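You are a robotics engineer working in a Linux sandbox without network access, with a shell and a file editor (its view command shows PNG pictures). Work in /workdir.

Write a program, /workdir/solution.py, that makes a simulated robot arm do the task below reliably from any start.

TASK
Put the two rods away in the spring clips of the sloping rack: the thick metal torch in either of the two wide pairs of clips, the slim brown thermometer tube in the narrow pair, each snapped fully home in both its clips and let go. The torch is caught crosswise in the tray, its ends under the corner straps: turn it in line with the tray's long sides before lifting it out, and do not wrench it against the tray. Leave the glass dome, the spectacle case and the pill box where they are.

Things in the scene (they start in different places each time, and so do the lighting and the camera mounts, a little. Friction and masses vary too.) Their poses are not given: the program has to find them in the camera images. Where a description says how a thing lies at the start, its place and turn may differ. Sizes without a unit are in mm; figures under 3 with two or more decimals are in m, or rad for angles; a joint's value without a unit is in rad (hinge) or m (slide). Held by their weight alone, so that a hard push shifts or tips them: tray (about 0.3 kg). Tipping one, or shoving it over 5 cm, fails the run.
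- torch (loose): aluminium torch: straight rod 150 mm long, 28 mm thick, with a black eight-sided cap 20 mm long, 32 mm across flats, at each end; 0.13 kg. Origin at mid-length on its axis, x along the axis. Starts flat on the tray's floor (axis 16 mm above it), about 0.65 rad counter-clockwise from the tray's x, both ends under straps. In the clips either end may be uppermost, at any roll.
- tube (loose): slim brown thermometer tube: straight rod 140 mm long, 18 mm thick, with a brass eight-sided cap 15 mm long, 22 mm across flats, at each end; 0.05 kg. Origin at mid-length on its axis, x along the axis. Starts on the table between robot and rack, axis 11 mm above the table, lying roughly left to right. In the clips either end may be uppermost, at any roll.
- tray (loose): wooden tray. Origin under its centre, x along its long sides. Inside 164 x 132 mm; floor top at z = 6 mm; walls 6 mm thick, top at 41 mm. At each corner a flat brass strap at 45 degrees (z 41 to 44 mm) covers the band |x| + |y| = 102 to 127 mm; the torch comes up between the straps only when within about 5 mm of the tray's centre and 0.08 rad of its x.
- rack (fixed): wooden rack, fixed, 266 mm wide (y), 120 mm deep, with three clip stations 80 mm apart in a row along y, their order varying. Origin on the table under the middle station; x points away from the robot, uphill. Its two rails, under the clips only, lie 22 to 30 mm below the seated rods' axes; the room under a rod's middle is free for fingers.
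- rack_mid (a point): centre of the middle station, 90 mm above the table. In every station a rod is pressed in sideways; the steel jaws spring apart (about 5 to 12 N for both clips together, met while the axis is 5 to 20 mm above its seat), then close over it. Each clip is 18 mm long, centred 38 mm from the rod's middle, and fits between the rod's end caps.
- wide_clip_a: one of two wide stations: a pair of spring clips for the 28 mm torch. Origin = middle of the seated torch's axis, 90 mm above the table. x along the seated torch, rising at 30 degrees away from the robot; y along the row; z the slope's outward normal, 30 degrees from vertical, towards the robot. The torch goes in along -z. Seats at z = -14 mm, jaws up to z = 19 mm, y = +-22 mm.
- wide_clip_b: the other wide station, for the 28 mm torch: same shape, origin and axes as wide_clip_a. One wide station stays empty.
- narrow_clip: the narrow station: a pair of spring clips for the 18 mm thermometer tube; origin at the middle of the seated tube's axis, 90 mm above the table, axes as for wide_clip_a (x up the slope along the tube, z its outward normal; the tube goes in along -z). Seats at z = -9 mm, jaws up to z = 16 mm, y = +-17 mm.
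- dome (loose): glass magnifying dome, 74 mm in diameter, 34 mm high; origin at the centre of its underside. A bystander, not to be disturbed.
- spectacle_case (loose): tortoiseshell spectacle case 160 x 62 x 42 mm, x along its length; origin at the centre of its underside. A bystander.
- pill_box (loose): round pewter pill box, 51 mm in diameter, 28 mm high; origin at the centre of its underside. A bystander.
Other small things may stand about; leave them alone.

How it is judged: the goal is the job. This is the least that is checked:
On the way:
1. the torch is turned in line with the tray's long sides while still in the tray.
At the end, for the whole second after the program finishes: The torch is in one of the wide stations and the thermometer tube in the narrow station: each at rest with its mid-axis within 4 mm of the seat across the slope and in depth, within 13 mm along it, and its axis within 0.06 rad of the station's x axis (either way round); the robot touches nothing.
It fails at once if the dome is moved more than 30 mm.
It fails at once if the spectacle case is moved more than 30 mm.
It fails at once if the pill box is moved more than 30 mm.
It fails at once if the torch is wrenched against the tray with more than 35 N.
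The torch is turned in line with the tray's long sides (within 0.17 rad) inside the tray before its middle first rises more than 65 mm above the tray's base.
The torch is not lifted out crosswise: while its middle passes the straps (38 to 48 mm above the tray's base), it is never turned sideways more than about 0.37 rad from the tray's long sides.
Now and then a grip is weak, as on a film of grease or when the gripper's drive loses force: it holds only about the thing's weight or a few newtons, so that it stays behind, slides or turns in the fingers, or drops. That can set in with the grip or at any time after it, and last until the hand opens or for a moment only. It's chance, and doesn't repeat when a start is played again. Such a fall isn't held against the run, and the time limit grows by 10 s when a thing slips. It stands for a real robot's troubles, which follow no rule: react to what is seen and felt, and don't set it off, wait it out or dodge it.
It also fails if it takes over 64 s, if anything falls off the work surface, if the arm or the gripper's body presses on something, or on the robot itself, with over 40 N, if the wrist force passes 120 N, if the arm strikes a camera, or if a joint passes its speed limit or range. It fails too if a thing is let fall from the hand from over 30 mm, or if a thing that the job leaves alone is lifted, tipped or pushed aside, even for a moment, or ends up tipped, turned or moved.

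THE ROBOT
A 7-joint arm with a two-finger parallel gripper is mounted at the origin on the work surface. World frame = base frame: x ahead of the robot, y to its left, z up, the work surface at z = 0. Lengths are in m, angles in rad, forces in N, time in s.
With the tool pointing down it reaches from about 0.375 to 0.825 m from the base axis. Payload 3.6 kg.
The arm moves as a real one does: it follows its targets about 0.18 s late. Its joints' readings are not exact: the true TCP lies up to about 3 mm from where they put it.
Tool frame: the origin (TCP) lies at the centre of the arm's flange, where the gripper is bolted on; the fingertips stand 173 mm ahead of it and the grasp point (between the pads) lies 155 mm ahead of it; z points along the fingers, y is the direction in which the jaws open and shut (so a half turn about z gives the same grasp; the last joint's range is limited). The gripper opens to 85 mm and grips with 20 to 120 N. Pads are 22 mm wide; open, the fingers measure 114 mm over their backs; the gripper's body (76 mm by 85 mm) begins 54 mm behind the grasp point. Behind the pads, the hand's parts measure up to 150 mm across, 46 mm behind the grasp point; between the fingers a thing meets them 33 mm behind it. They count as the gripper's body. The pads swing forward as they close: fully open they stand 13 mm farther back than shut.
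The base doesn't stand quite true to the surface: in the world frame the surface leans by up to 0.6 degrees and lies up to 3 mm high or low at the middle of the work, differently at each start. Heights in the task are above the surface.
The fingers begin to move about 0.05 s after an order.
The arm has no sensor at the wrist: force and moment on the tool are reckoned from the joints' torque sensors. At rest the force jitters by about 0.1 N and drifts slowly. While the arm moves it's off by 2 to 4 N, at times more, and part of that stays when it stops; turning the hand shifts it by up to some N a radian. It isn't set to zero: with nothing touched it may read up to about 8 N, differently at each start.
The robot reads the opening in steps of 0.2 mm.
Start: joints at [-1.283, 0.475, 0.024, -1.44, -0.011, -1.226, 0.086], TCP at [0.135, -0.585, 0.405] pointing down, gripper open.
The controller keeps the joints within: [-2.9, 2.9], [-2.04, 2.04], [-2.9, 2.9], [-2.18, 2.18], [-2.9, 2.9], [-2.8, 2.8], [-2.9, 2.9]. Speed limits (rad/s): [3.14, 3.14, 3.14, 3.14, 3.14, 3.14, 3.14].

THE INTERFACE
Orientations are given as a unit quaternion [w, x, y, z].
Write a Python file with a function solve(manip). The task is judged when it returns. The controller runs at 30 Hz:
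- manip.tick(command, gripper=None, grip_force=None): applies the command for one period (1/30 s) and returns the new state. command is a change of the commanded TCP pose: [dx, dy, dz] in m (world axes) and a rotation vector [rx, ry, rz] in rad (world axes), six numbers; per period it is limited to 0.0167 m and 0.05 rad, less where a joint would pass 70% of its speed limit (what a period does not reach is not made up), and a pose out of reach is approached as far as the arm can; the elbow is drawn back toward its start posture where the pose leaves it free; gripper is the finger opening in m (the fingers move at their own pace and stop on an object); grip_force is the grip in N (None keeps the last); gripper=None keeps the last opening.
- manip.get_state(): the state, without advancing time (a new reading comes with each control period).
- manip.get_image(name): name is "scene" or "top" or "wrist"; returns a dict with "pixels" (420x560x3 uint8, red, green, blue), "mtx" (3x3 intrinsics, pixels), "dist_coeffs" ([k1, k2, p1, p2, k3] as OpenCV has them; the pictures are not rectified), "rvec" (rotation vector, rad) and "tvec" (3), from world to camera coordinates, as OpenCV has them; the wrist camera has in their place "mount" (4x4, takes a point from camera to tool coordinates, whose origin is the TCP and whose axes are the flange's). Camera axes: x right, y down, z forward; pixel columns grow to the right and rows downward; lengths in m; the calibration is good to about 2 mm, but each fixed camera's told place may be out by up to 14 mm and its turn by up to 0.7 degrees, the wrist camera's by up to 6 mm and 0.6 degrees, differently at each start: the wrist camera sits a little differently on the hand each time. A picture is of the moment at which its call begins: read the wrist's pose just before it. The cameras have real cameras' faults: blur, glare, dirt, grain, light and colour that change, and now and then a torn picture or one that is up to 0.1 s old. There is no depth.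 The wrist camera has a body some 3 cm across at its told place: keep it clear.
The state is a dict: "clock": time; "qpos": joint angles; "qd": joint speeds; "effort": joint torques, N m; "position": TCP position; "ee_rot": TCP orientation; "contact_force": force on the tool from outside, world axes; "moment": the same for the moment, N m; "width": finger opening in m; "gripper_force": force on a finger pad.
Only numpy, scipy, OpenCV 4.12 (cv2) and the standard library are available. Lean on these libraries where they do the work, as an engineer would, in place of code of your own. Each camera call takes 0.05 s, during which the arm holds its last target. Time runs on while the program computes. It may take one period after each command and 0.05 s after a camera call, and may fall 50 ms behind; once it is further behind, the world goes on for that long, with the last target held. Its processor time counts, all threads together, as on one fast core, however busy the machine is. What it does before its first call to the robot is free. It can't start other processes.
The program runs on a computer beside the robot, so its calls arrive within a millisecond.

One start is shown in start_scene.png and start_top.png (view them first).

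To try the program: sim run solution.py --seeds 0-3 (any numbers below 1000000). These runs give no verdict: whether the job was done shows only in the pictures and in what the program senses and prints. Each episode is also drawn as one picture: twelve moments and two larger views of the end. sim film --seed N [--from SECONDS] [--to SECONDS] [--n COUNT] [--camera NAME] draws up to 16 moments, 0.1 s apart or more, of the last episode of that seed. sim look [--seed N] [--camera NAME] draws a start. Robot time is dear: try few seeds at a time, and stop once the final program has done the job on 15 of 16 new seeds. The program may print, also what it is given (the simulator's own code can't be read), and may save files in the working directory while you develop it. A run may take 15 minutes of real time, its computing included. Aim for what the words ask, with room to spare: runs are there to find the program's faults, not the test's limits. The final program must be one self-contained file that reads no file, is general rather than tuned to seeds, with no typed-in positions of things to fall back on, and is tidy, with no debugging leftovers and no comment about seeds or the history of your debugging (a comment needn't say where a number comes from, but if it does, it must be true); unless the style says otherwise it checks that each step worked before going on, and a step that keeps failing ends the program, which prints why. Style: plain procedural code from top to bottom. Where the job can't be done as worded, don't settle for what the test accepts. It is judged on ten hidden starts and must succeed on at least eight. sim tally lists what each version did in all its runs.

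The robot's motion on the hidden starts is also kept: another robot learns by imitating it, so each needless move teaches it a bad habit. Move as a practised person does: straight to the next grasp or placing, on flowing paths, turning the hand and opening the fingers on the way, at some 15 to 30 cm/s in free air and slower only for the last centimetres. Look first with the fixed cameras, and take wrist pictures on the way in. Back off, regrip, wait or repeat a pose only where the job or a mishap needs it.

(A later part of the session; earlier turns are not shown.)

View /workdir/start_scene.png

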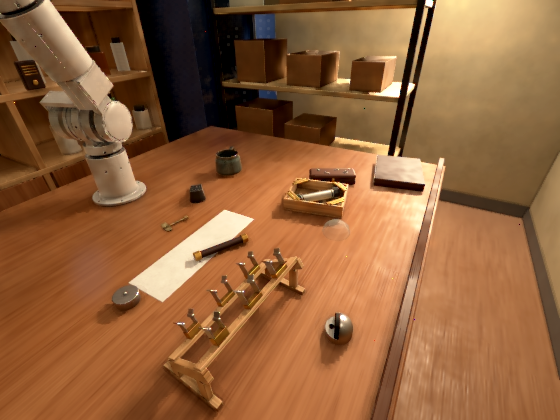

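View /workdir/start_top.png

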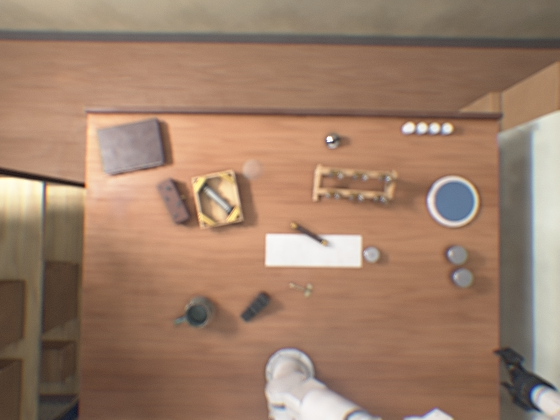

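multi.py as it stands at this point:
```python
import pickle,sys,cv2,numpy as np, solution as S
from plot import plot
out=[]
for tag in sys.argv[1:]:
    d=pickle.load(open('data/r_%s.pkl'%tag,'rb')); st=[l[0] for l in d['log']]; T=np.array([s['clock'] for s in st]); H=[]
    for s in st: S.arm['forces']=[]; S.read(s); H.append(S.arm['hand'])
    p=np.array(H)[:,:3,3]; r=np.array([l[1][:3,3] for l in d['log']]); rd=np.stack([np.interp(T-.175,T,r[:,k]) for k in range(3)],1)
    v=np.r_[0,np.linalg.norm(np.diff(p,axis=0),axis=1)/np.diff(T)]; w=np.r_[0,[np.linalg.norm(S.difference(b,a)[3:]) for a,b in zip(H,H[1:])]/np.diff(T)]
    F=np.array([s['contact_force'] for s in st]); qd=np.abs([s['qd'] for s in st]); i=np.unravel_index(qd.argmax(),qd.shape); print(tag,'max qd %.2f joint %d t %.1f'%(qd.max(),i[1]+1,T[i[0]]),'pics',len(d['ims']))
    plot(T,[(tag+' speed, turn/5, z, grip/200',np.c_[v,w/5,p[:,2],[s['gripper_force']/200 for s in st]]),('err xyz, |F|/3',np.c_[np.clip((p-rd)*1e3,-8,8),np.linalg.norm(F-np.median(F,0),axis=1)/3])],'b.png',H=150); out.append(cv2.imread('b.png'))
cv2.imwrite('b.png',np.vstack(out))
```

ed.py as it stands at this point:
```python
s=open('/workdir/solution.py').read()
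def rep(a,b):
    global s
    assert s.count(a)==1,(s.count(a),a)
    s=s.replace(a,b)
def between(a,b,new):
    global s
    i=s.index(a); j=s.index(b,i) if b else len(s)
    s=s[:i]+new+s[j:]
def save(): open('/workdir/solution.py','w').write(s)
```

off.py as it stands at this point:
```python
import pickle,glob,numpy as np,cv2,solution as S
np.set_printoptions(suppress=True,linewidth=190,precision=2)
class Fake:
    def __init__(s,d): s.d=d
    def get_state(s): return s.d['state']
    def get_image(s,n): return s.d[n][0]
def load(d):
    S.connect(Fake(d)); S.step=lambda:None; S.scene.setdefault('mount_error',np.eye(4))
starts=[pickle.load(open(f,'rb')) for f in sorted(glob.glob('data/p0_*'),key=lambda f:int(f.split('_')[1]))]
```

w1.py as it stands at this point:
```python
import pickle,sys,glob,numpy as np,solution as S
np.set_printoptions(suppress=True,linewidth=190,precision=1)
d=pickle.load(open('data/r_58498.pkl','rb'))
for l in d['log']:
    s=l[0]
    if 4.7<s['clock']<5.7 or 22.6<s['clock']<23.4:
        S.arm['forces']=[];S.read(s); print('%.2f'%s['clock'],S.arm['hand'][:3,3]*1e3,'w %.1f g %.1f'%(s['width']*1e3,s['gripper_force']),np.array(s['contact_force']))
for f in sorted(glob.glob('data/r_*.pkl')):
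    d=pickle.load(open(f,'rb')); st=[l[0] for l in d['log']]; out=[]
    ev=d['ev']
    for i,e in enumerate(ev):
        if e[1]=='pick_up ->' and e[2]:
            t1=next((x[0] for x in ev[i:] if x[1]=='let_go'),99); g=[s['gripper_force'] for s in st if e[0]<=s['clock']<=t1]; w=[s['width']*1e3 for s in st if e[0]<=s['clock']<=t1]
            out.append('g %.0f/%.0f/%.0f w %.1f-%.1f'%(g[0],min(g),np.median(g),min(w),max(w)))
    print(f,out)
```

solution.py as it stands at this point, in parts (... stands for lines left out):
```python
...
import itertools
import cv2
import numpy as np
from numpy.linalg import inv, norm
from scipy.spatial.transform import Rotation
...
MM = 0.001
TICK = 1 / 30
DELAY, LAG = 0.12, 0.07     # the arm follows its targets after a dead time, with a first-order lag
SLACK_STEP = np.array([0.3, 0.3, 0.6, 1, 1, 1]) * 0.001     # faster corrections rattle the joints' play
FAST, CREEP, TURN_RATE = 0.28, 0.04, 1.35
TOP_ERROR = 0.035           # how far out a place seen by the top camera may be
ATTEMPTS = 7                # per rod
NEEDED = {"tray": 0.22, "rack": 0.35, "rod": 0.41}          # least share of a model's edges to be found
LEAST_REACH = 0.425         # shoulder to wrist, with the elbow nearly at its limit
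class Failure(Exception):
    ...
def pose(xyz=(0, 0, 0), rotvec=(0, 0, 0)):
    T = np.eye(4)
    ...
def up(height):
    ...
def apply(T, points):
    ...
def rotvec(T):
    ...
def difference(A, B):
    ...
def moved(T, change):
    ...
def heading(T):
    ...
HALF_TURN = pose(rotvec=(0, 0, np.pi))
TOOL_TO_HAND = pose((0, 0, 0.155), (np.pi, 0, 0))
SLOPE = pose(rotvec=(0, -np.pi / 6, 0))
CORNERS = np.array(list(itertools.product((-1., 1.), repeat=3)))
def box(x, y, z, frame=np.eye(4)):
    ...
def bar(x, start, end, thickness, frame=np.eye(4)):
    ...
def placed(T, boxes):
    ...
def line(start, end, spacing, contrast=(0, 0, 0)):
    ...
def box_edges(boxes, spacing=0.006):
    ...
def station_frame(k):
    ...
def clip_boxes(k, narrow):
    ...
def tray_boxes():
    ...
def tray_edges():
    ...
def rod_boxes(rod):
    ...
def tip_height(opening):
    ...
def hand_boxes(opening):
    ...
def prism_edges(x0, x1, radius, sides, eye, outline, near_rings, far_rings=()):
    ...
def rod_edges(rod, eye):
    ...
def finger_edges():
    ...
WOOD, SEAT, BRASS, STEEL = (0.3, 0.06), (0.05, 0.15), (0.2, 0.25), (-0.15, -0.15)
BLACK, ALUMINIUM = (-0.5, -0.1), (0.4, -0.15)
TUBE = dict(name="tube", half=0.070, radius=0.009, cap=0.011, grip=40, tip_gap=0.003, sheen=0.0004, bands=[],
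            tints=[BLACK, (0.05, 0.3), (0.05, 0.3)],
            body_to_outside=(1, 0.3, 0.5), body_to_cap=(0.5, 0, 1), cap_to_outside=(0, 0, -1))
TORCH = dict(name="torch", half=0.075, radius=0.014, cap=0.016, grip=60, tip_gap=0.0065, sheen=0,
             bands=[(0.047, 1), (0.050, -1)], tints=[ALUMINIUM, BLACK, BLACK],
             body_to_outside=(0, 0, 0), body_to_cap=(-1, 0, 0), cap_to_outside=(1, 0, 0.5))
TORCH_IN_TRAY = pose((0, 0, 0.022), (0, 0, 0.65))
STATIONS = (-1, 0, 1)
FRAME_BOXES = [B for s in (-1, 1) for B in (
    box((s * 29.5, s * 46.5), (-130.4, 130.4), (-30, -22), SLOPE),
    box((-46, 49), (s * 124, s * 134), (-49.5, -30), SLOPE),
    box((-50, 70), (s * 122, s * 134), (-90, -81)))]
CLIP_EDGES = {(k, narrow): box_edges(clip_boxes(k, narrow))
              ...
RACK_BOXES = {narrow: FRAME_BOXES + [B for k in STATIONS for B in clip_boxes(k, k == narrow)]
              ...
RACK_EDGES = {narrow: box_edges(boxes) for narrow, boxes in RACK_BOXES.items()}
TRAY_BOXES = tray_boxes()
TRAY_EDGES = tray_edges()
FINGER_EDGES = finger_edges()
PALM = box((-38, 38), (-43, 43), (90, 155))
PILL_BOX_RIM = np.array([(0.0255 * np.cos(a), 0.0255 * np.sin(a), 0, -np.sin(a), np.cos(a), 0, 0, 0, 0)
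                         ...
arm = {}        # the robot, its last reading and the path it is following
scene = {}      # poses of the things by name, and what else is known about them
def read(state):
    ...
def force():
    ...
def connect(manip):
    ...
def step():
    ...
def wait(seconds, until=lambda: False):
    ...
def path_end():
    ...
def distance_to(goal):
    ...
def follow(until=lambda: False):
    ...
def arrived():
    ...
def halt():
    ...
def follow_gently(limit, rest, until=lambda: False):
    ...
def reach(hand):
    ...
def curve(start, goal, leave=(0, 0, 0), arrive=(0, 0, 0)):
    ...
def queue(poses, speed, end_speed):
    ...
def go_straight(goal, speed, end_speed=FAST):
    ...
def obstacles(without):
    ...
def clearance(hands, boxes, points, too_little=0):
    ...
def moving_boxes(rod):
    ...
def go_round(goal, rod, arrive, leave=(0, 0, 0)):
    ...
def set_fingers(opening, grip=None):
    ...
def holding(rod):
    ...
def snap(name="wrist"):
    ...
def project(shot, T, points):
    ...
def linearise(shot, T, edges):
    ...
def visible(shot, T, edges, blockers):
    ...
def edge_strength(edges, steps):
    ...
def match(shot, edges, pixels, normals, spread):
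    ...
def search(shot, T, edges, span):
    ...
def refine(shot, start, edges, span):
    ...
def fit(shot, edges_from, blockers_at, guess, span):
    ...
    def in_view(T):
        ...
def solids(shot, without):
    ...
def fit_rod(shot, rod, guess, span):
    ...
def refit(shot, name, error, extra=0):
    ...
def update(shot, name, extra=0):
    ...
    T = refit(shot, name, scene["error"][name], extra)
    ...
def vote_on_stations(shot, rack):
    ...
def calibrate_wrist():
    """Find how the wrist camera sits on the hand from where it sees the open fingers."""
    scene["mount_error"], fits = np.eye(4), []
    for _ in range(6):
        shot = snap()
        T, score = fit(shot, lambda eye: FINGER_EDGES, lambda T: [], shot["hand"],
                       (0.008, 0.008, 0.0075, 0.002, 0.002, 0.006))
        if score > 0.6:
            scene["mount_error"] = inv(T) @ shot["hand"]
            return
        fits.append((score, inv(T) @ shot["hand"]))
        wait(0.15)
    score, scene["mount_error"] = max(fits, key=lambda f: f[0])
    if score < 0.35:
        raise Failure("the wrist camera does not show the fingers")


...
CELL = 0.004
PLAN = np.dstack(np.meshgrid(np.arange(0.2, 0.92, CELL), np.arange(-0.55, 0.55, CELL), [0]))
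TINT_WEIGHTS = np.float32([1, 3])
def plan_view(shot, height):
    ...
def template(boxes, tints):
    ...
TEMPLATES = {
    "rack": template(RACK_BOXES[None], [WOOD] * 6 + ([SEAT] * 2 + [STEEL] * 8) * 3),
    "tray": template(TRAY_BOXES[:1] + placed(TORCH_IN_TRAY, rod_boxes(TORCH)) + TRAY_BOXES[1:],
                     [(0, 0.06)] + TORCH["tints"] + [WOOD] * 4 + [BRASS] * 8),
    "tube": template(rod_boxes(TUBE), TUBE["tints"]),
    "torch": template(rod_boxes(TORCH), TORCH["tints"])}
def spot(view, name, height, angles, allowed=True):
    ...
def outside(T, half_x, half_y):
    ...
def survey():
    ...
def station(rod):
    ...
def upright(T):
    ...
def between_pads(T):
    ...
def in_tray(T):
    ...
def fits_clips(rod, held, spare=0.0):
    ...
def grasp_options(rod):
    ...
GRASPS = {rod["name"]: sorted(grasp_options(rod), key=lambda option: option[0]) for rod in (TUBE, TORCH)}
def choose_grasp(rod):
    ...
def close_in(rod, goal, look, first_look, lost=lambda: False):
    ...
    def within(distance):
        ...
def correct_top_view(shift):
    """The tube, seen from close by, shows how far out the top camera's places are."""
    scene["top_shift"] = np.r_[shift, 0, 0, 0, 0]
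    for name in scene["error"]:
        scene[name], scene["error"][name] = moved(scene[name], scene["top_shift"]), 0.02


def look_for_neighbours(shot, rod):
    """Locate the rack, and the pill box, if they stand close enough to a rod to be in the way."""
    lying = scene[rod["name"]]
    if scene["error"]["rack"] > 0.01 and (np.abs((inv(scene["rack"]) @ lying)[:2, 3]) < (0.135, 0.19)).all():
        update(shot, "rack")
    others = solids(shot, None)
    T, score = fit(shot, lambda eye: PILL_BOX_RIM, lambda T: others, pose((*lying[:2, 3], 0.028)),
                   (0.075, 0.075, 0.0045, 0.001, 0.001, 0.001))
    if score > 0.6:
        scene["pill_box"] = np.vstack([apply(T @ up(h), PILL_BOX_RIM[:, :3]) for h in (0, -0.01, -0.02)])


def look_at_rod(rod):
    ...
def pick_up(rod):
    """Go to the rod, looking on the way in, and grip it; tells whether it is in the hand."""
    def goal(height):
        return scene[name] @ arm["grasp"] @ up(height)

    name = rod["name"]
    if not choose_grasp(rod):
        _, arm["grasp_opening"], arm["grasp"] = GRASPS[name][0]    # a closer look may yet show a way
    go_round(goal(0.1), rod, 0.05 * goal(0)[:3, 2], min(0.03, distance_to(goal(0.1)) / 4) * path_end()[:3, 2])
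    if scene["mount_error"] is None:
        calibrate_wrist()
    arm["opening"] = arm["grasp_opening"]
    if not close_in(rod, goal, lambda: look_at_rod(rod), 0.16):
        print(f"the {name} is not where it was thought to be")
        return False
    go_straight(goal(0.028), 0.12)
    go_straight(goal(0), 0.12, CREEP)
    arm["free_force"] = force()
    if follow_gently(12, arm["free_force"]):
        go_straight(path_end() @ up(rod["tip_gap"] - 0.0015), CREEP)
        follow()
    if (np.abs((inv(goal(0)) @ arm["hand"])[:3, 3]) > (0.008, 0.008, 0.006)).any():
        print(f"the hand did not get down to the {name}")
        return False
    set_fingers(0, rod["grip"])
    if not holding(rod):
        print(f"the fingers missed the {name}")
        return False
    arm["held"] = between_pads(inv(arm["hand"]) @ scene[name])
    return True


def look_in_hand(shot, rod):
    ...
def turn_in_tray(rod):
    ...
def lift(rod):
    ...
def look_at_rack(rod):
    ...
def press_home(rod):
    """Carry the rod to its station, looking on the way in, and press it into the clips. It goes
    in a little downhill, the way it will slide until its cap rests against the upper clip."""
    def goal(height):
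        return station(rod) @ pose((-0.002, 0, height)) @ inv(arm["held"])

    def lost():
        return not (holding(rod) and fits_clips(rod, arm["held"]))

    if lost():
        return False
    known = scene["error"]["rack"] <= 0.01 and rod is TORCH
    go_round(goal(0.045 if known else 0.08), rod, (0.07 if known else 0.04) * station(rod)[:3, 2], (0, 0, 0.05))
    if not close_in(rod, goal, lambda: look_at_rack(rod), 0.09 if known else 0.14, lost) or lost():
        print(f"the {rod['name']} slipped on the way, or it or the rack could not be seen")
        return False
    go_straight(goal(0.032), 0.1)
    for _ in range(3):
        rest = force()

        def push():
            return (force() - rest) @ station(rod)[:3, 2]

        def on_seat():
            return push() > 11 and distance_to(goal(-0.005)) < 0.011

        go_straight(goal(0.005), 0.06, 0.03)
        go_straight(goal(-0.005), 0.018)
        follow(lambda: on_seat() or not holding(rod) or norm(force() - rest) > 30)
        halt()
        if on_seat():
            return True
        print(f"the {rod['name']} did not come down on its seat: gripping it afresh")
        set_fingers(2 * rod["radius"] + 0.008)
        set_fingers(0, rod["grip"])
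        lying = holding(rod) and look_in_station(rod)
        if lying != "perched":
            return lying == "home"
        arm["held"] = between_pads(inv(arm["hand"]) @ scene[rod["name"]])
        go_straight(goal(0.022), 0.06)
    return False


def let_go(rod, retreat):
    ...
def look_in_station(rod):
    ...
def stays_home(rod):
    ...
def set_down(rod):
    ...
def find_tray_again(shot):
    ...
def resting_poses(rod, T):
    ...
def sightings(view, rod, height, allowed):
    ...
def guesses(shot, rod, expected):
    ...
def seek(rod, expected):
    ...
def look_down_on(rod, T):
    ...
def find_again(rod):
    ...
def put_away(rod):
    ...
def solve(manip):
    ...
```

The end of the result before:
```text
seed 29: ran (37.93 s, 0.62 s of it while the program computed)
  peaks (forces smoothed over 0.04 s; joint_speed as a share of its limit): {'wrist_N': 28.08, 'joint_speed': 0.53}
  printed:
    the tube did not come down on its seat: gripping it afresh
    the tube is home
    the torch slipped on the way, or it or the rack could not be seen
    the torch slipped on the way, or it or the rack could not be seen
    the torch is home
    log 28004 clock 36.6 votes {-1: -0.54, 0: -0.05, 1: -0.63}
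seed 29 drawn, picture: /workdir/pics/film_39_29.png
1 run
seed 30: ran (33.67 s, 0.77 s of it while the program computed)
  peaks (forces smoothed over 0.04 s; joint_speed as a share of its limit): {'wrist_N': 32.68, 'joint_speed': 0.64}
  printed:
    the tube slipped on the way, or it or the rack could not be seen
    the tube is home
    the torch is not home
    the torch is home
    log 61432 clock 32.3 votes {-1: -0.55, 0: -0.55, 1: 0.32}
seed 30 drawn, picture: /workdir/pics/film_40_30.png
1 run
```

```bash
cd /workdir && OMP_NUM_THREADS=1 python show.py 28004 | cut -c1-120 | awk '$2=="EV" || $5>0.4'; cp a.png a1.png; OMP_NUM_THREADS=1 python show.py 61432 | cut -c1-120| awk '$2=="EV" || $5>0.4'; python multi.py 28004 61432; python -c "
import cv2,numpy as np
cv2.imwrite('v.png',np.hstack([cv2.imread('pics/film_39_29.png'),cv2.imread('pics/film_40_30.png')]))"
```

View /workdir/a1.png

View /workdir/a.png

View /workdir/b.png

```text
0.00 refit:rack             im1 sc 0.44  delta [ 8.4 -4.5 -0.7] [ -2.3   0.3 -12.6]  at [ 667.8 -199.5   89.3]
0.37    EV pick_up tube
0.37    EV choose_grasp tube
0.37    EV choose_grasp -> True
0.37 calibrate_wrist:       im2 sc 0.78  delta [-3.1 -0.1  3.8] [-0.2 -0.1 -0.3]  at [ 134.1 -580.7  251.8]
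3.02 fit_rod:tube           im3 sc 0.50  delta [-3.6  3.  -0.1] [ -0.  -0. -11.]  at [523.8  -5.3  10.9]
3.13    EV choose_grasp tube
3.13    EV choose_grasp -> True
3.53 fit_rod:tube           im4 sc 0.56  delta [ 1.1 -2.5  0.4] [ 0.   0.8 19.6]  at [522.6  -7.8  11.3]
4.75    EV pick_up -> True
4.75    EV lift tube
4.75    EV lift -> True
4.75    EV press_home tube
5.88 fit_rod:tube           im5 sc 0.52  delta [ 0.7  0.6 -0. ] [-0.   0.3 -0.8]  at [ 584.3 -131.6  150.4]
6.00 fit_rod:tube           im6 sc 0.52  delta [1.1 0.7 0. ] [-0.  -0.5  1.1]  at [ 593.7 -156.5  159.5]
6.15 fit_rod:tube           im7 sc 0.60  delta [1.2 0.6 0. ] [-0.  -0.3  0.7]  at [ 598.6 -174.   163. ]
6.43 fit_rod:tube           im8 sc 0.57  delta [ 0.9  0.5 -0. ] [-0.   0.  -0.3]  at [ 615.4 -185.6  162.4]
6.52 refit:rack             im8 sc 0.49  delta [-0.5 -1.2  2.8] [-5.9 -1.2  0.1]  at [ 656.5 -190.6   93.9]
6.62    EV EMU near
7.62    EV press_home -> False
7.62    EV let_go tube
7.98    EV let_go -> None
7.98    EV find_again tube
9.02    EV seek tube
9.13 fit_rod:tube           im9 sc 0.50  delta [-0.6  3.3  0.3] [  0.   -0.2 -42.7]  at [ 541.8 -175.5   11.3]
9.23 fit_rod:tube           im9 sc 0.52  delta [-0.2  0.1  0. ] [-0.  -0.  -1.7]  at [ 542.  -175.7   11.3]
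9.27 fit_rod:tube           im9 sc 0.49  delta [13.9  0.3 -1.1] [   1.  -144.3  -13.7]  at [ 559.7 -175.5   62.1]
9.30 fit_rod:tube           im9 sc 0.50  delta [-0.1  0.  -0. ] [ 0.  -0.7 -0.3]  at [ 559.7 -175.5   62.1]
9.33 fit_rod:tube           im9 sc 0.50  delta [-2.7  0.9  9.8] [   1.  -149.9  -14.3]  at [ 558.4 -175.4   59.8]
9.37 fit_rod:tube           im9 sc 0.52  delta [ 5.3  0.3 -6.5] [  0.2 -56.9  -4.7]  at [ 555.8 -175.5   51.9]
9.40 fit_rod:tube           im9 sc 0.49  delta [14.5  0.3 -5.9] [  -0.8 -154.3  -28.5]  at [ 571.5 -176.9   77.7]
9.43 fit_rod:tube           im9 sc 0.49  delta [ 0.1  0.  -0.1] [ 0.  -0.9  0.8]  at [ 571.5 -176.9   77.5]
9.53 fit_rod:tube           im9 sc 0.50  delta [-1.7  1.8  3.1] [  0.8 143.8 -26.6]  at [ 557.6 -176.    43.1]
9.57 fit_rod:tube           im9 sc 0.50  delta [-0.2 -0.1  0.5] [0.  5.3 2.4]  at [ 557.8 -175.8   43.5]
10.60    EV seek -> True
10.60    EV find_again -> None
10.60    EV pick_up tube
10.60    EV choose_grasp tube
10.60    EV choose_grasp -> True
11.23 fit_rod:tube           im10 sc 0.57  delta [0.1 0.7 0.2] [-0.   0.1 -1.4]  at [ 542.1 -175.    11.5]
11.35    EV choose_grasp tube
11.35    EV choose_grasp -> True
11.72 fit_rod:tube           im11 sc 0.53  delta [ 0.8 -0.6  2.1] [ 0.   0.  -1.1]  at [ 542.8 -175.7   13.7]
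12.90    EV pick_up -> True
12.90    EV lift tube
12.90    EV lift -> True
12.90    EV press_home tube
13.87 fit_rod:tube           im12 sc 0.56  delta [-0.   0.5  0. ] [-0.  -0.2  4.3]  at [ 551.9 -175.1  135.3]
14.05 fit_rod:tube           im13 sc 0.49  delta [-0.1  0.4 -0. ] [-0.  0.  2.]  at [ 574.  -178.9  165.1]
14.47 fit_rod:tube           im14 sc 0.57  delta [-0.1  0.6 -0. ] [-0.   0.  -0.3]  at [ 613.5 -184.6  162.4]
14.55 refit:rack             im14 sc 0.50  delta [ 0.3 -1.1 -0.1] [-2.  -0.3 -0.1]  at [ 656.8 -190.4   94.6]
15.92    EV press_home -> True
15.92    EV let_go tube
16.15    EV let_go -> None
16.15    EV stays_home tube
16.58 fit_rod:tube           im15 sc 0.55  delta [-3.9 -0.3 -0. ] [ 0.   0.6 -0.4]  at [ 648.3 -189.8   89.6]
16.77    EV stays_home -> True
16.77    EV pick_up torch
16.77    EV choose_grasp torch
16.77    EV choose_grasp -> True
18.55 fit_rod:torch          im16 sc 0.59  delta [-2.3 -2.1  0. ] [0.  0.  5.6]  at [461.1 226.6  22.4]
18.98 refit:tray             im17 sc 0.44  delta [ 0.4 -0.5 -0.8] [-1.1  2.6 -2.1]  at [462.5 228.9  -0.4]
19.07 fit_rod:torch          im17 sc 0.77  delta [0.2 1.1 0.1] [  0.    0.6 -10.6]  at [461.1 227.   21.8]
20.23    EV pick_up -> True
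20.23    EV lift torch
21.30 fit_rod:torch          im18 sc 0.73  delta [ 0.1  0.4 -0.1] [0.  0.3 6.5]  at [462.1 229.1  24.1]
21.38 refit:tray             im18 sc 0.43  delta [ 1.6 -0.6 -0.6] [-2.3 -1.7 -4.8]  at [464.  228.1  -1. ]
21.42    EV lift -> True
21.42    EV press_home torch
21.82    EV press_home -> False
21.82    EV let_go torch
22.15    EV let_go -> None
22.15    EV find_again torch
23.15    EV seek torch
23.15 refit:tray             im19 sc 0.52  delta [-0.7  1.1 -0.2] [0.1 0.2 4.7]  at [463.4 229.2  -1.2]
23.23 fit_rod:torch          im19 sc 0.78  delta [-1.3  1.5 -1. ] [ 0. -0.  8.]  at [462.  230.8  21. ]
23.27 fit_rod:torch          im19 sc 0.78  delta [-0.   0.  -0.1] [0.  0.  0.1]  at [462.  230.8  20.9]
23.30    EV seek -> True
23.30    EV find_again -> None
23.30    EV pick_up torch
23.30    EV choose_grasp torch
23.30    EV choose_grasp -> True
23.30 refit:tray             im20 sc 0.56  delta [-0.1 -0.   0. ] [ 0.5 -0.1  1.3]  at [463.3 229.2  -1.2]
23.38 fit_rod:torch          im20 sc 0.80  delta [0.1 0.  0. ] [ 0.   0.1 -3.8]  at [461.9 230.8  20.8]
23.95 refit:tray             im21 sc 0.54  delta [ 0.4 -0.4  0.4] [ 1.6  2.2 -3.4]  at [463.7 228.8  -0.8]
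24.03 fit_rod:torch          im21 sc 0.73  delta [ 0.2 -0.1  0.2] [-0.   0.3  3.5]  at [462.5 230.2  21.4]
25.13    EV pick_up -> True
25.13    EV lift torch
25.97 fit_rod:torch          im22 sc 0.76  delta [0.2 0.4 0. ] [ 0.  -0.   4.2]  at [463.6 229.1  23. ]
26.05 refit:tray             im22 sc 0.43  delta [ 0.5 -0.8 -0.3] [-2.2 -0.9  0.2]  at [464.  227.9  -1.1]
26.08    EV lift -> True
26.08    EV press_home torch
27.78    EV EMU near
28.28    EV press_home -> False
28.28    EV let_go torch
28.65    EV let_go -> None
28.65    EV find_again torch
29.82    EV seek torch
29.93 fit_rod:torch          im25 sc 0.77  delta [-0.2 -2.9  1.7] [ -0.   -0.2 -58. ]  at [585.4  17.8  17.7]
30.04 fit_rod:torch          im25 sc 0.77  delta [-0.  -0.1  0.2] [-0. -0. -0.]  at [585.5  17.7  18. ]
30.07    EV seek -> True
30.07    EV find_again -> None
30.07    EV pick_up torch
30.07    EV choose_grasp torch
30.07    EV choose_grasp -> True
31.04 fit_rod:torch          im26 sc 0.69  delta [-0.2  0.1  0.1] [0.  0.2 1.5]  at [585.3  17.5  18.1]
31.16    EV choose_grasp torch
31.16    EV choose_grasp -> True
31.56 fit_rod:torch          im27 sc 0.73  delta [-0.4 -0.5  0.8] [ 0.  -0.2  0.7]  at [585.5  17.   18.9]
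32.74    EV pick_up -> True
32.74    EV lift torch
32.74    EV lift -> True
32.74    EV press_home torch
34.08 fit_rod:torch          im28 sc 0.66  delta [-0.8  0.3 -0.1] [0.  0.4 1.9]  at [613.8 -78.5 146.4]
35.49    EV press_home -> True
35.49    EV let_go torch
35.73    EV let_go -> None
35.73    EV stays_home torch
36.16 fit_rod:torch          im29 sc 0.64  delta [-4.3 -0.8 -0.3] [-0.  -5.2  2.4]  at [ 658.4 -110.5   88.4]
36.24 fit_rod:torch          im29 sc 0.42  delta [-1.3 -0.1 -3.5] [-0.  45.4  6.9]  at [ 653.6 -109.2  102.7]
36.27 fit_rod:torch          im29 sc 0.62  delta [-6.9 -0.8 -0.5] [ 0.   0.2 -1.7]  at [ 650.9 -109.6   96.1]
36.34    EV stays_home -> True
0.00 refit:rack             im1 sc 0.64  delta [12.4 11.7 -3.3] [ -1.9  -3.1 -24. ]  at [ 646.9 -208.9   86.7]
0.27    EV pick_up tube
0.27    EV choose_grasp tube
0.27    EV choose_grasp -> True
0.27 calibrate_wrist:       im2 sc 0.83  delta [-3.4  0.6 -2. ] [-0.2 -0.1  1.7]  at [ 139.4 -580.6  245.1]
2.65 fit_rod:tube           im3 sc 0.66  delta [-8.8 12.4 -0.1] [ 0.   0.1 41.8]  at [532.7 -89.6  10.9]
2.73 refit:rack             im3 sc 0.61  delta [-5.1  0.5 -0.9] [-0.8 -1.  -1.9]  at [ 643.5 -213.7   89.1]
2.80    EV choose_grasp tube
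2.80    EV choose_grasp -> True
3.17 fit_rod:tube           im4 sc 0.60  delta [0.8 0.2 2.3] [  0.    0.6 -10.1]  at [532.9 -90.4  13.2]
4.38    EV pick_up -> True
4.38    EV lift tube
4.38    EV lift -> True
4.38    EV press_home tube
5.15    EV EMU height
5.58    EV press_home -> False
5.58    EV let_go tube
5.92    EV let_go -> None
5.92    EV find_again tube
7.22    EV seek tube
7.22 fit_rod:tube           im5 sc 0.42  delta [-3.3  2.2  0.4] [   0.     0.2 -171.1]  at [ 549.3 -102.7   11.4]
7.30 fit_rod:tube           im5 sc 0.59  delta [-0.1 -0.7  0.2] [  0.    0.1 -80.5]  at [ 548.7 -103.1   11.7]
7.33    EV seek -> True
7.33    EV find_again -> None
7.33    EV pick_up tube
7.33    EV choose_grasp tube
7.33    EV choose_grasp -> True
7.73 fit_rod:tube           im6 sc 0.60  delta [-0.1 -0.4  0.4] [ -0.    0.3 -11.8]  at [ 548.3 -103.3   12.1]
7.82 look_for_neighbours:tube im6 sc 0.56  delta [ 49.7 -23.    0. ] [0. 0. 0.]  at [ 598.  -126.3   28. ]
7.85    EV choose_grasp tube
7.85    EV choose_grasp -> True
8.25 fit_rod:tube           im7 sc 0.60  delta [ 0.8 -1.2  1.1] [0.  0.3 1.7]  at [ 547.8 -104.6   13.2]
9.43    EV pick_up -> True
9.43    EV lift tube
9.43    EV lift -> True
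9.43    EV press_home tube
10.80 fit_rod:tube           im8 sc 0.53  delta [0.3 0.  0. ] [ 0. -0. -1.]  at [ 557.9 -119.3  169.5]
11.25 fit_rod:tube           im9 sc 0.50  delta [ 0.1  0.1 -0. ] [ 0.  -0.  -1.1]  at [ 590.3 -142.6  163.4]
11.33 refit:rack             im9 sc 0.60  delta [-1.8 -0.1  0.1] [ 0.2 -3.4 -9.9]  at [ 641.2 -214.7   91.2]
12.50    EV press_home -> True
12.50    EV let_go tube
12.73    EV let_go -> None
12.73    EV stays_home tube
13.17 fit_rod:tube           im10 sc 0.54  delta [-4.3 -0.6 -0.2] [ 0.  -1.3 -1.7]  at [ 623.8 -136.7   85.9]
13.35    EV stays_home -> True
13.35    EV pick_up torch
13.35    EV choose_grasp torch
13.35    EV choose_grasp -> True
15.33 fit_rod:torch          im11 sc 0.57  delta [ 1.3  0.  -0. ] [ -0.   -0.1 -16.6]  at [416.6 339.4  20.6]
15.77 refit:tray             im12 sc 0.52  delta [-1.1 -0.1 -2.1] [ 1.6  1.  -1. ]  at [414.7 338.4  -3.4]
15.85 fit_rod:torch          im12 sc 0.66  delta [0.2 0.4 0. ] [-0.   0.1 -6.8]  at [415.4 339.6  18.6]
17.02    EV pick_up -> True
17.02    EV lift torch
18.05 fit_rod:torch          im13 sc 0.66  delta [-0.1  0.   0.1] [ 0.  -0.3  0.9]  at [414.1 338.4  21.3]
18.13 refit:tray             im13 sc 0.44  delta [ 1.2 -0.9  0.3] [ 0.2 -1.  -5.1]  at [415.9 337.5  -3.1]
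18.17    EV lift -> True
18.17    EV press_home torch
20.83 fit_rod:torch          im14 sc 0.63  delta [-0.2  0.2  0. ] [-0.  -0.1  1.9]  at [ 593.5 -185.4  147.4]
20.92    EV EMU near
20.92 refit:rack             im14 sc 0.45  delta [0.5 0.4 1.4] [-1.6 -0.9  0.6]  at [ 641.7 -214.2   92.6]
22.02    EV press_home -> True
22.02    EV let_go torch
22.25    EV let_go -> None
22.25    EV stays_home torch
23.78    EV stays_home -> False
23.78    EV find_again torch
24.65    EV seek torch
25.06 fit_rod:torch          im21 sc 0.41  delta [14.4  0.  -3.3] [ 0.1 27.1  3.2]  at [ 579.4 -217.8   51.8]
25.12 fit_rod:torch          im21 sc 0.47  delta [ -2.5   0.9 -13. ] [  0.4 -72.3 -12. ]  at [ 586.8 -217.2   64.3]
25.51 fit_rod:torch          im21 sc 0.45  delta [-17.8  -2.7  -5.9] [   1.7  -37.5 -108.6]  at [ 607.5 -214.6   73.4]
25.54 fit_rod:torch          im21 sc 0.47  delta [-6.5 -0.3 -4.9] [  0.   16.7 -12.2]  at [ 604.6 -215.2   65.7]
25.57 fit_rod:torch          im21 sc 0.50  delta [-21.5  -2.3   3.2] [   1.5 -119.2 -115.2]  at [ 593.5 -216.2   59.5]
25.61 fit_rod:torch          im21 sc 0.60  delta [-2.1 -0.1  0.8] [  0.1 -34.3  -1.7]  at [ 591.3 -216.4   58.9]
25.64 fit_rod:torch          im21 sc 0.42  delta [-6.3 -2.8  2.1] [   2.4 -123.1 -130.9]  at [ 619.8 -213.1  106.1]
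25.73 fit_rod:torch          im21 sc 0.42  delta [0.4 0.  0.4] [ 0.   0.5 -2.5]  at [ 619.8 -213.   106.6]
25.76 fit_rod:torch          im21 sc 0.61  delta [-14.4  -2.4  13.8] [   2.   111.  -115.9]  at [ 590.6 -216.4   57. ]
25.79 fit_rod:torch          im21 sc 0.60  delta [ 0.3 -0.   0.1] [-0.  -1.2  1. ]  at [ 590.7 -216.5   57.3]
26.55    EV seek -> True
26.55    EV find_again -> None
26.55    EV pick_up torch
26.55    EV choose_grasp torch
26.55    EV choose_grasp -> True
27.18 fit_rod:torch          im22 sc 0.68  delta [ 0.1 -1.5  0.7] [0.  2.1 2.5]  at [ 590.4 -218.    57.9]
27.30    EV choose_grasp torch
27.30    EV choose_grasp -> True
27.70 fit_rod:torch          im23 sc 0.74  delta [ 0.1 -1.6  2.6] [-0.  -0.2  2.2]  at [ 589.  -219.7   60. ]
28.85    EV pick_up -> True
28.85    EV lift torch
28.85    EV lift -> True
28.85    EV press_home torch
29.45 fit_rod:torch          im24 sc 0.68  delta [-0.7  0.3 -0.1] [ 0.  -0.2 -3.1]  at [ 574.6 -219.4  111.3]
29.53 refit:rack             im24 sc 0.42  delta [-0.7 -0.7  0.4] [ 1.1 -3.7  0.7]  at [ 641.1 -215.    93. ]
31.23    EV press_home -> True
31.23    EV let_go torch
31.47    EV let_go -> None
31.47    EV stays_home torch
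31.90 fit_rod:torch          im25 sc 0.60  delta [-2.6  0.3 -0.7] [ 0.  -8.   0.3]  at [ 634.1 -215.4   88. ]
32.02 fit_rod:torch          im25 sc 0.51  delta [-5.   0.8 -0.4] [ 0.  -0.6 -3.3]  at [ 626.7 -215.8   95.8]
32.08    EV stays_home -> True
28004 max qd 1.68 joint 6 t 29.2 pics 30
61432 max qd 1.85 joint 7 t 10.8 pics 26
```

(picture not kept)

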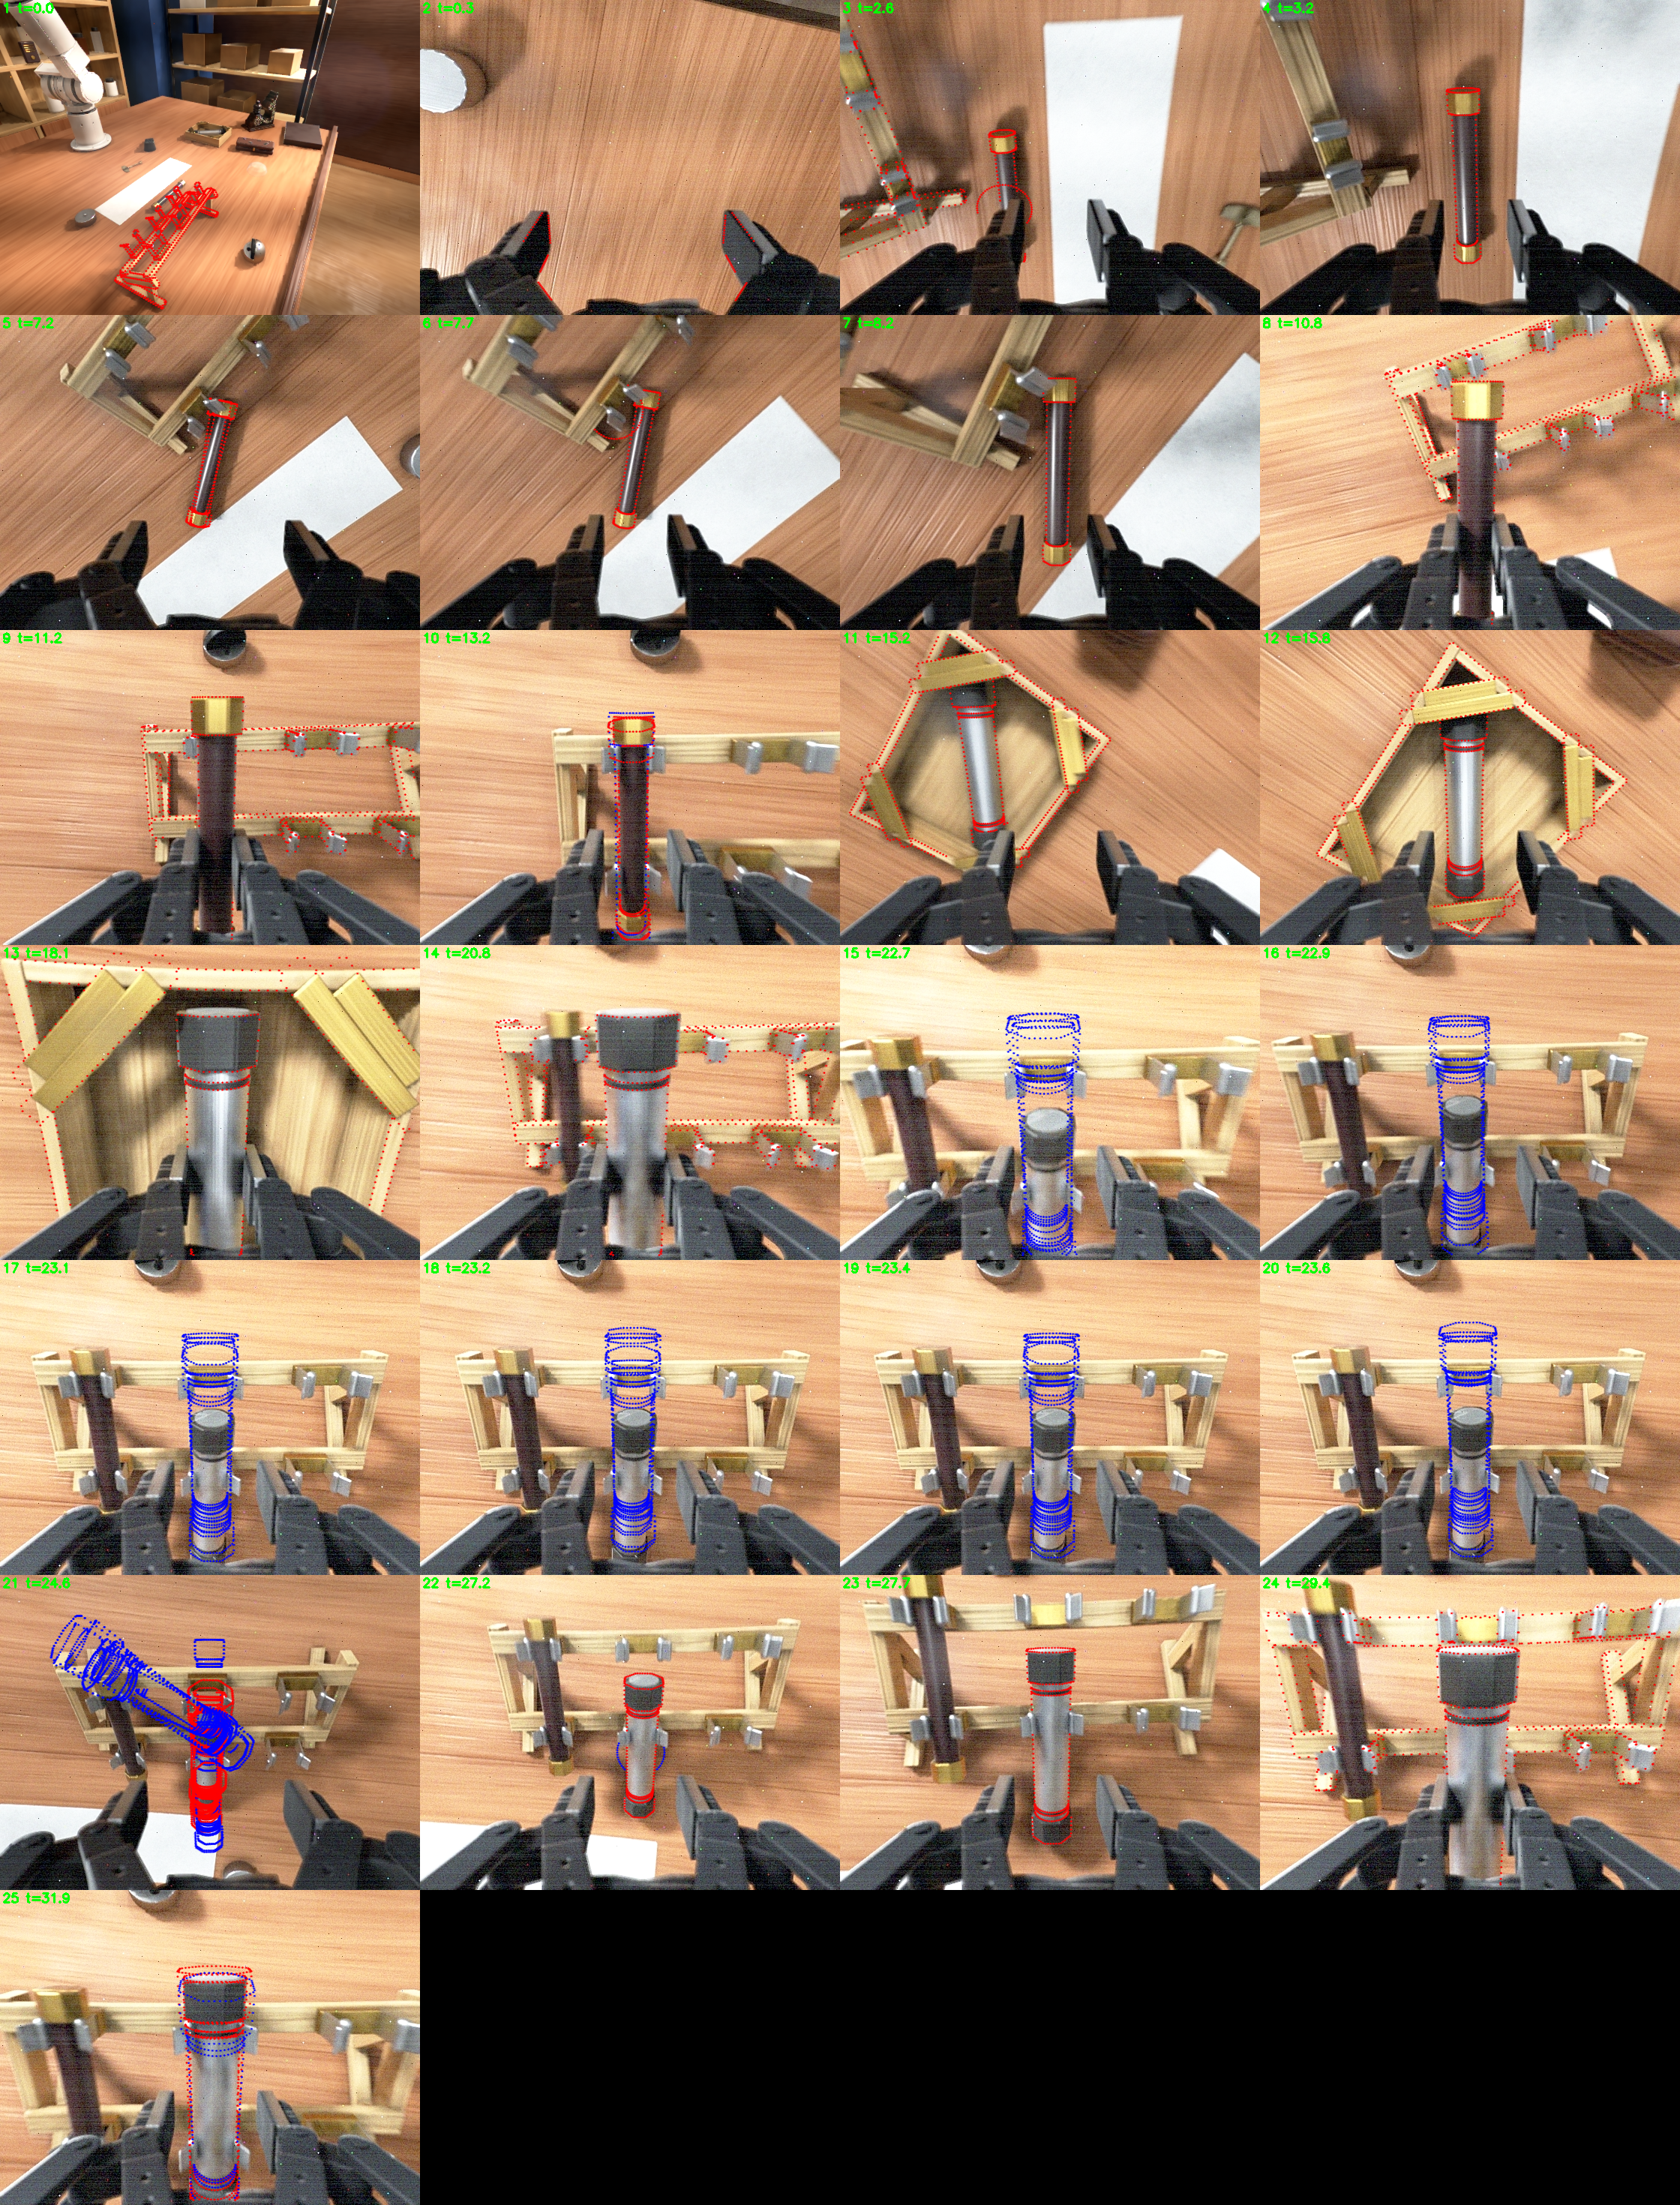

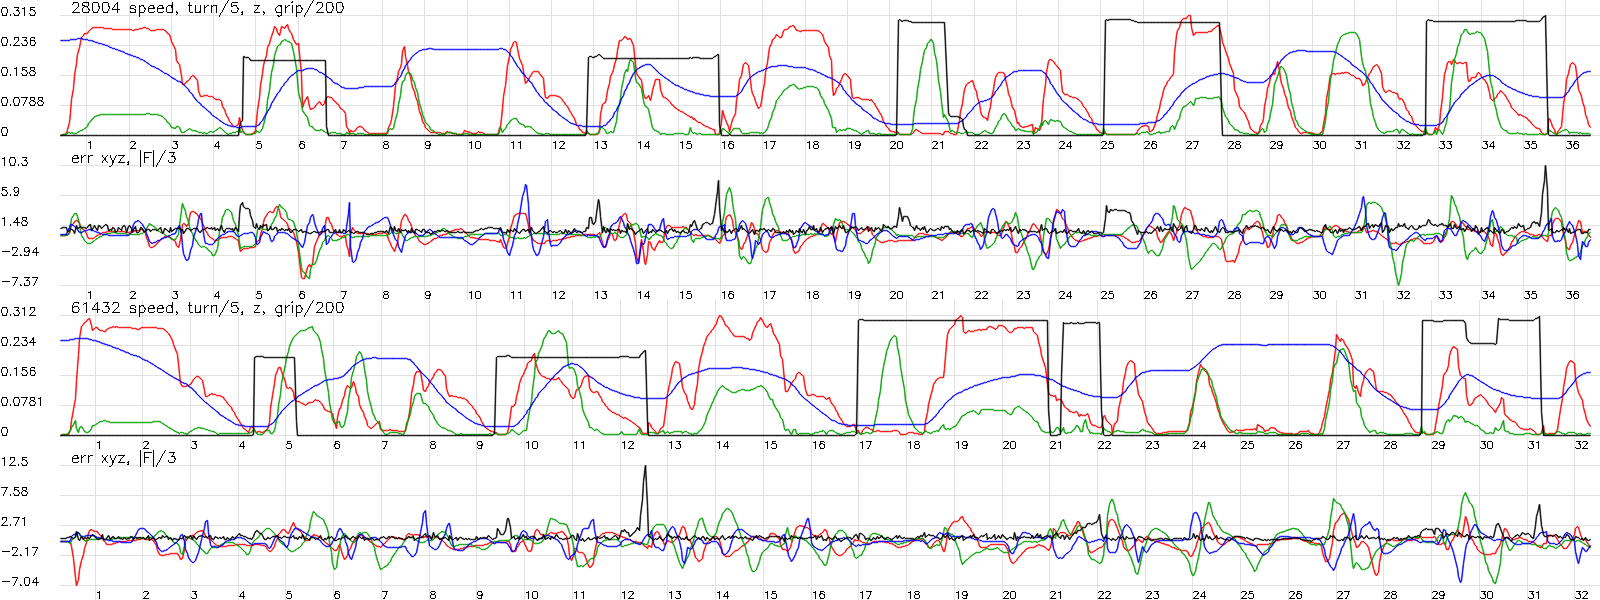

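```bash
cd /workdir && cat > e6.py <<'E'
from ed import *
rep('''    if not close_in(rod, goal, lambda: look_at_rack(rod), 0.09 if known else 0.14, lost) or lost():
        print(f"the {rod['name']} slipped on the way, or it or the rack could not be seen")
        return False
''','''    if not close_in(rod, goal, lambda: look_at_rack(rod), 0.09 if known else 0.14, lost) or lost():
        print(f"the {rod['name']} slipped on the way" if lost() else f"the {rod['name']} or the rack is not seen")
        return False
''')
rep('''        if on_seat():
            return True
''','''        if not holding(rod):
            print(f"the {rod['name']} dropped at the clips")
            return False
        if on_seat():
            return True
''')
rep('''    if score > 0.6:
        scene["pill_box"]''','''    if score > 0.55 and is_grey(shot, apply(T, 0.7 * PILL_BOX_RIM[:, :3])):
        scene["pill_box"]''')
rep('''def look_for_neighbours(''','''def is_grey(shot, points):
    """Whether most of the points look much less brown than the picture at large."""
    pixels = np.float32(project(shot, np.eye(4), points))[None]
    brownness = shot["colours"][..., 1] + shot["colours"][..., 2]
    sampled = cv2.remap(brownness, pixels, None, cv2.INTER_NEAREST, borderMode=cv2.BORDER_REPLICATE)
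    return np.percentile(sampled, 75) < 0.5 * np.percentile(brownness[::8, ::8], 70)


def look_for_neighbours(''')
save()
E
python e6.py
cat > o11.py <<'E'
from off import *
load(starts[0])
for fn in sorted(glob.glob('data/r_*.pkl')):
    d=pickle.load(open(fn,'rb'))
    for f in d['fits']:
        if f['who'].startswith('look_for') and f['sc']>.25:
            S.scene.update(f['scene']); S.arm.update(hand=f['hand'],width=.034,manip=Fake({'wrist':[d['ims'][f['im']][2]]})); sh=S.snap()
            print(fn,f['im'],'%.2f'%f['sc'],S.is_grey(sh,S.apply(f['T'],.7*S.PILL_BOX_RIM[:,:3])))
# the true pill box in a glaring picture
d=pickle.load(open('data/r_34490.pkl','rb')); f=[f for f in d['fits'] if f['im']==3][0]; S.scene.update(f['scene']); S.arm.update(hand=f['hand'],manip=Fake({'wrist':[d['ims'][3][2]]})); sh=S.snap()
T,sc=S.fit(sh,lambda e:S.PILL_BOX_RIM,lambda T:[],S.pose((.45,-.25,.028)),(.075,.075,.0045,.001,.001,.001)); print(T[:3,3],sc,S.project(sh,T,np.zeros(3)),S.is_grey(sh,S.apply(T,.7*S.PILL_BOX_RIM[:,:3])))
E
OMP_NUM_THREADS=1 python o11.py; awk 'length>120{print FILENAME": "FNR": "length}' solution.py; python -m pyflakes solution.py 2>&1 | head
```

```text
data/r_17750.pkl 3 0.50 False
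data/r_17750.pkl 9 0.32 True
data/r_19538.pkl 3 0.34 False
data/r_19538.pkl 7 0.63 True
data/r_27312.pkl 3 0.54 False
data/r_28004.pkl 3 0.37 False
data/r_28004.pkl 10 0.32 False
data/r_28004.pkl 26 0.37 False
data/r_34490.pkl 5 0.34 False
data/r_415.pkl 3 0.26 True
data/r_49083.pkl 4 0.26 False
data/r_58498.pkl 3 0.35 False
data/r_58498.pkl 18 0.30 False
data/r_6102.pkl 3 0.54 True
data/r_61432.pkl 3 0.35 False
data/r_61432.pkl 6 0.56 False
data/r_61432.pkl 22 0.28 False
[ 0.44 -0.26  0.03] 0.42495403 [355.5   43.89] True
solution.py: 143: 122
```

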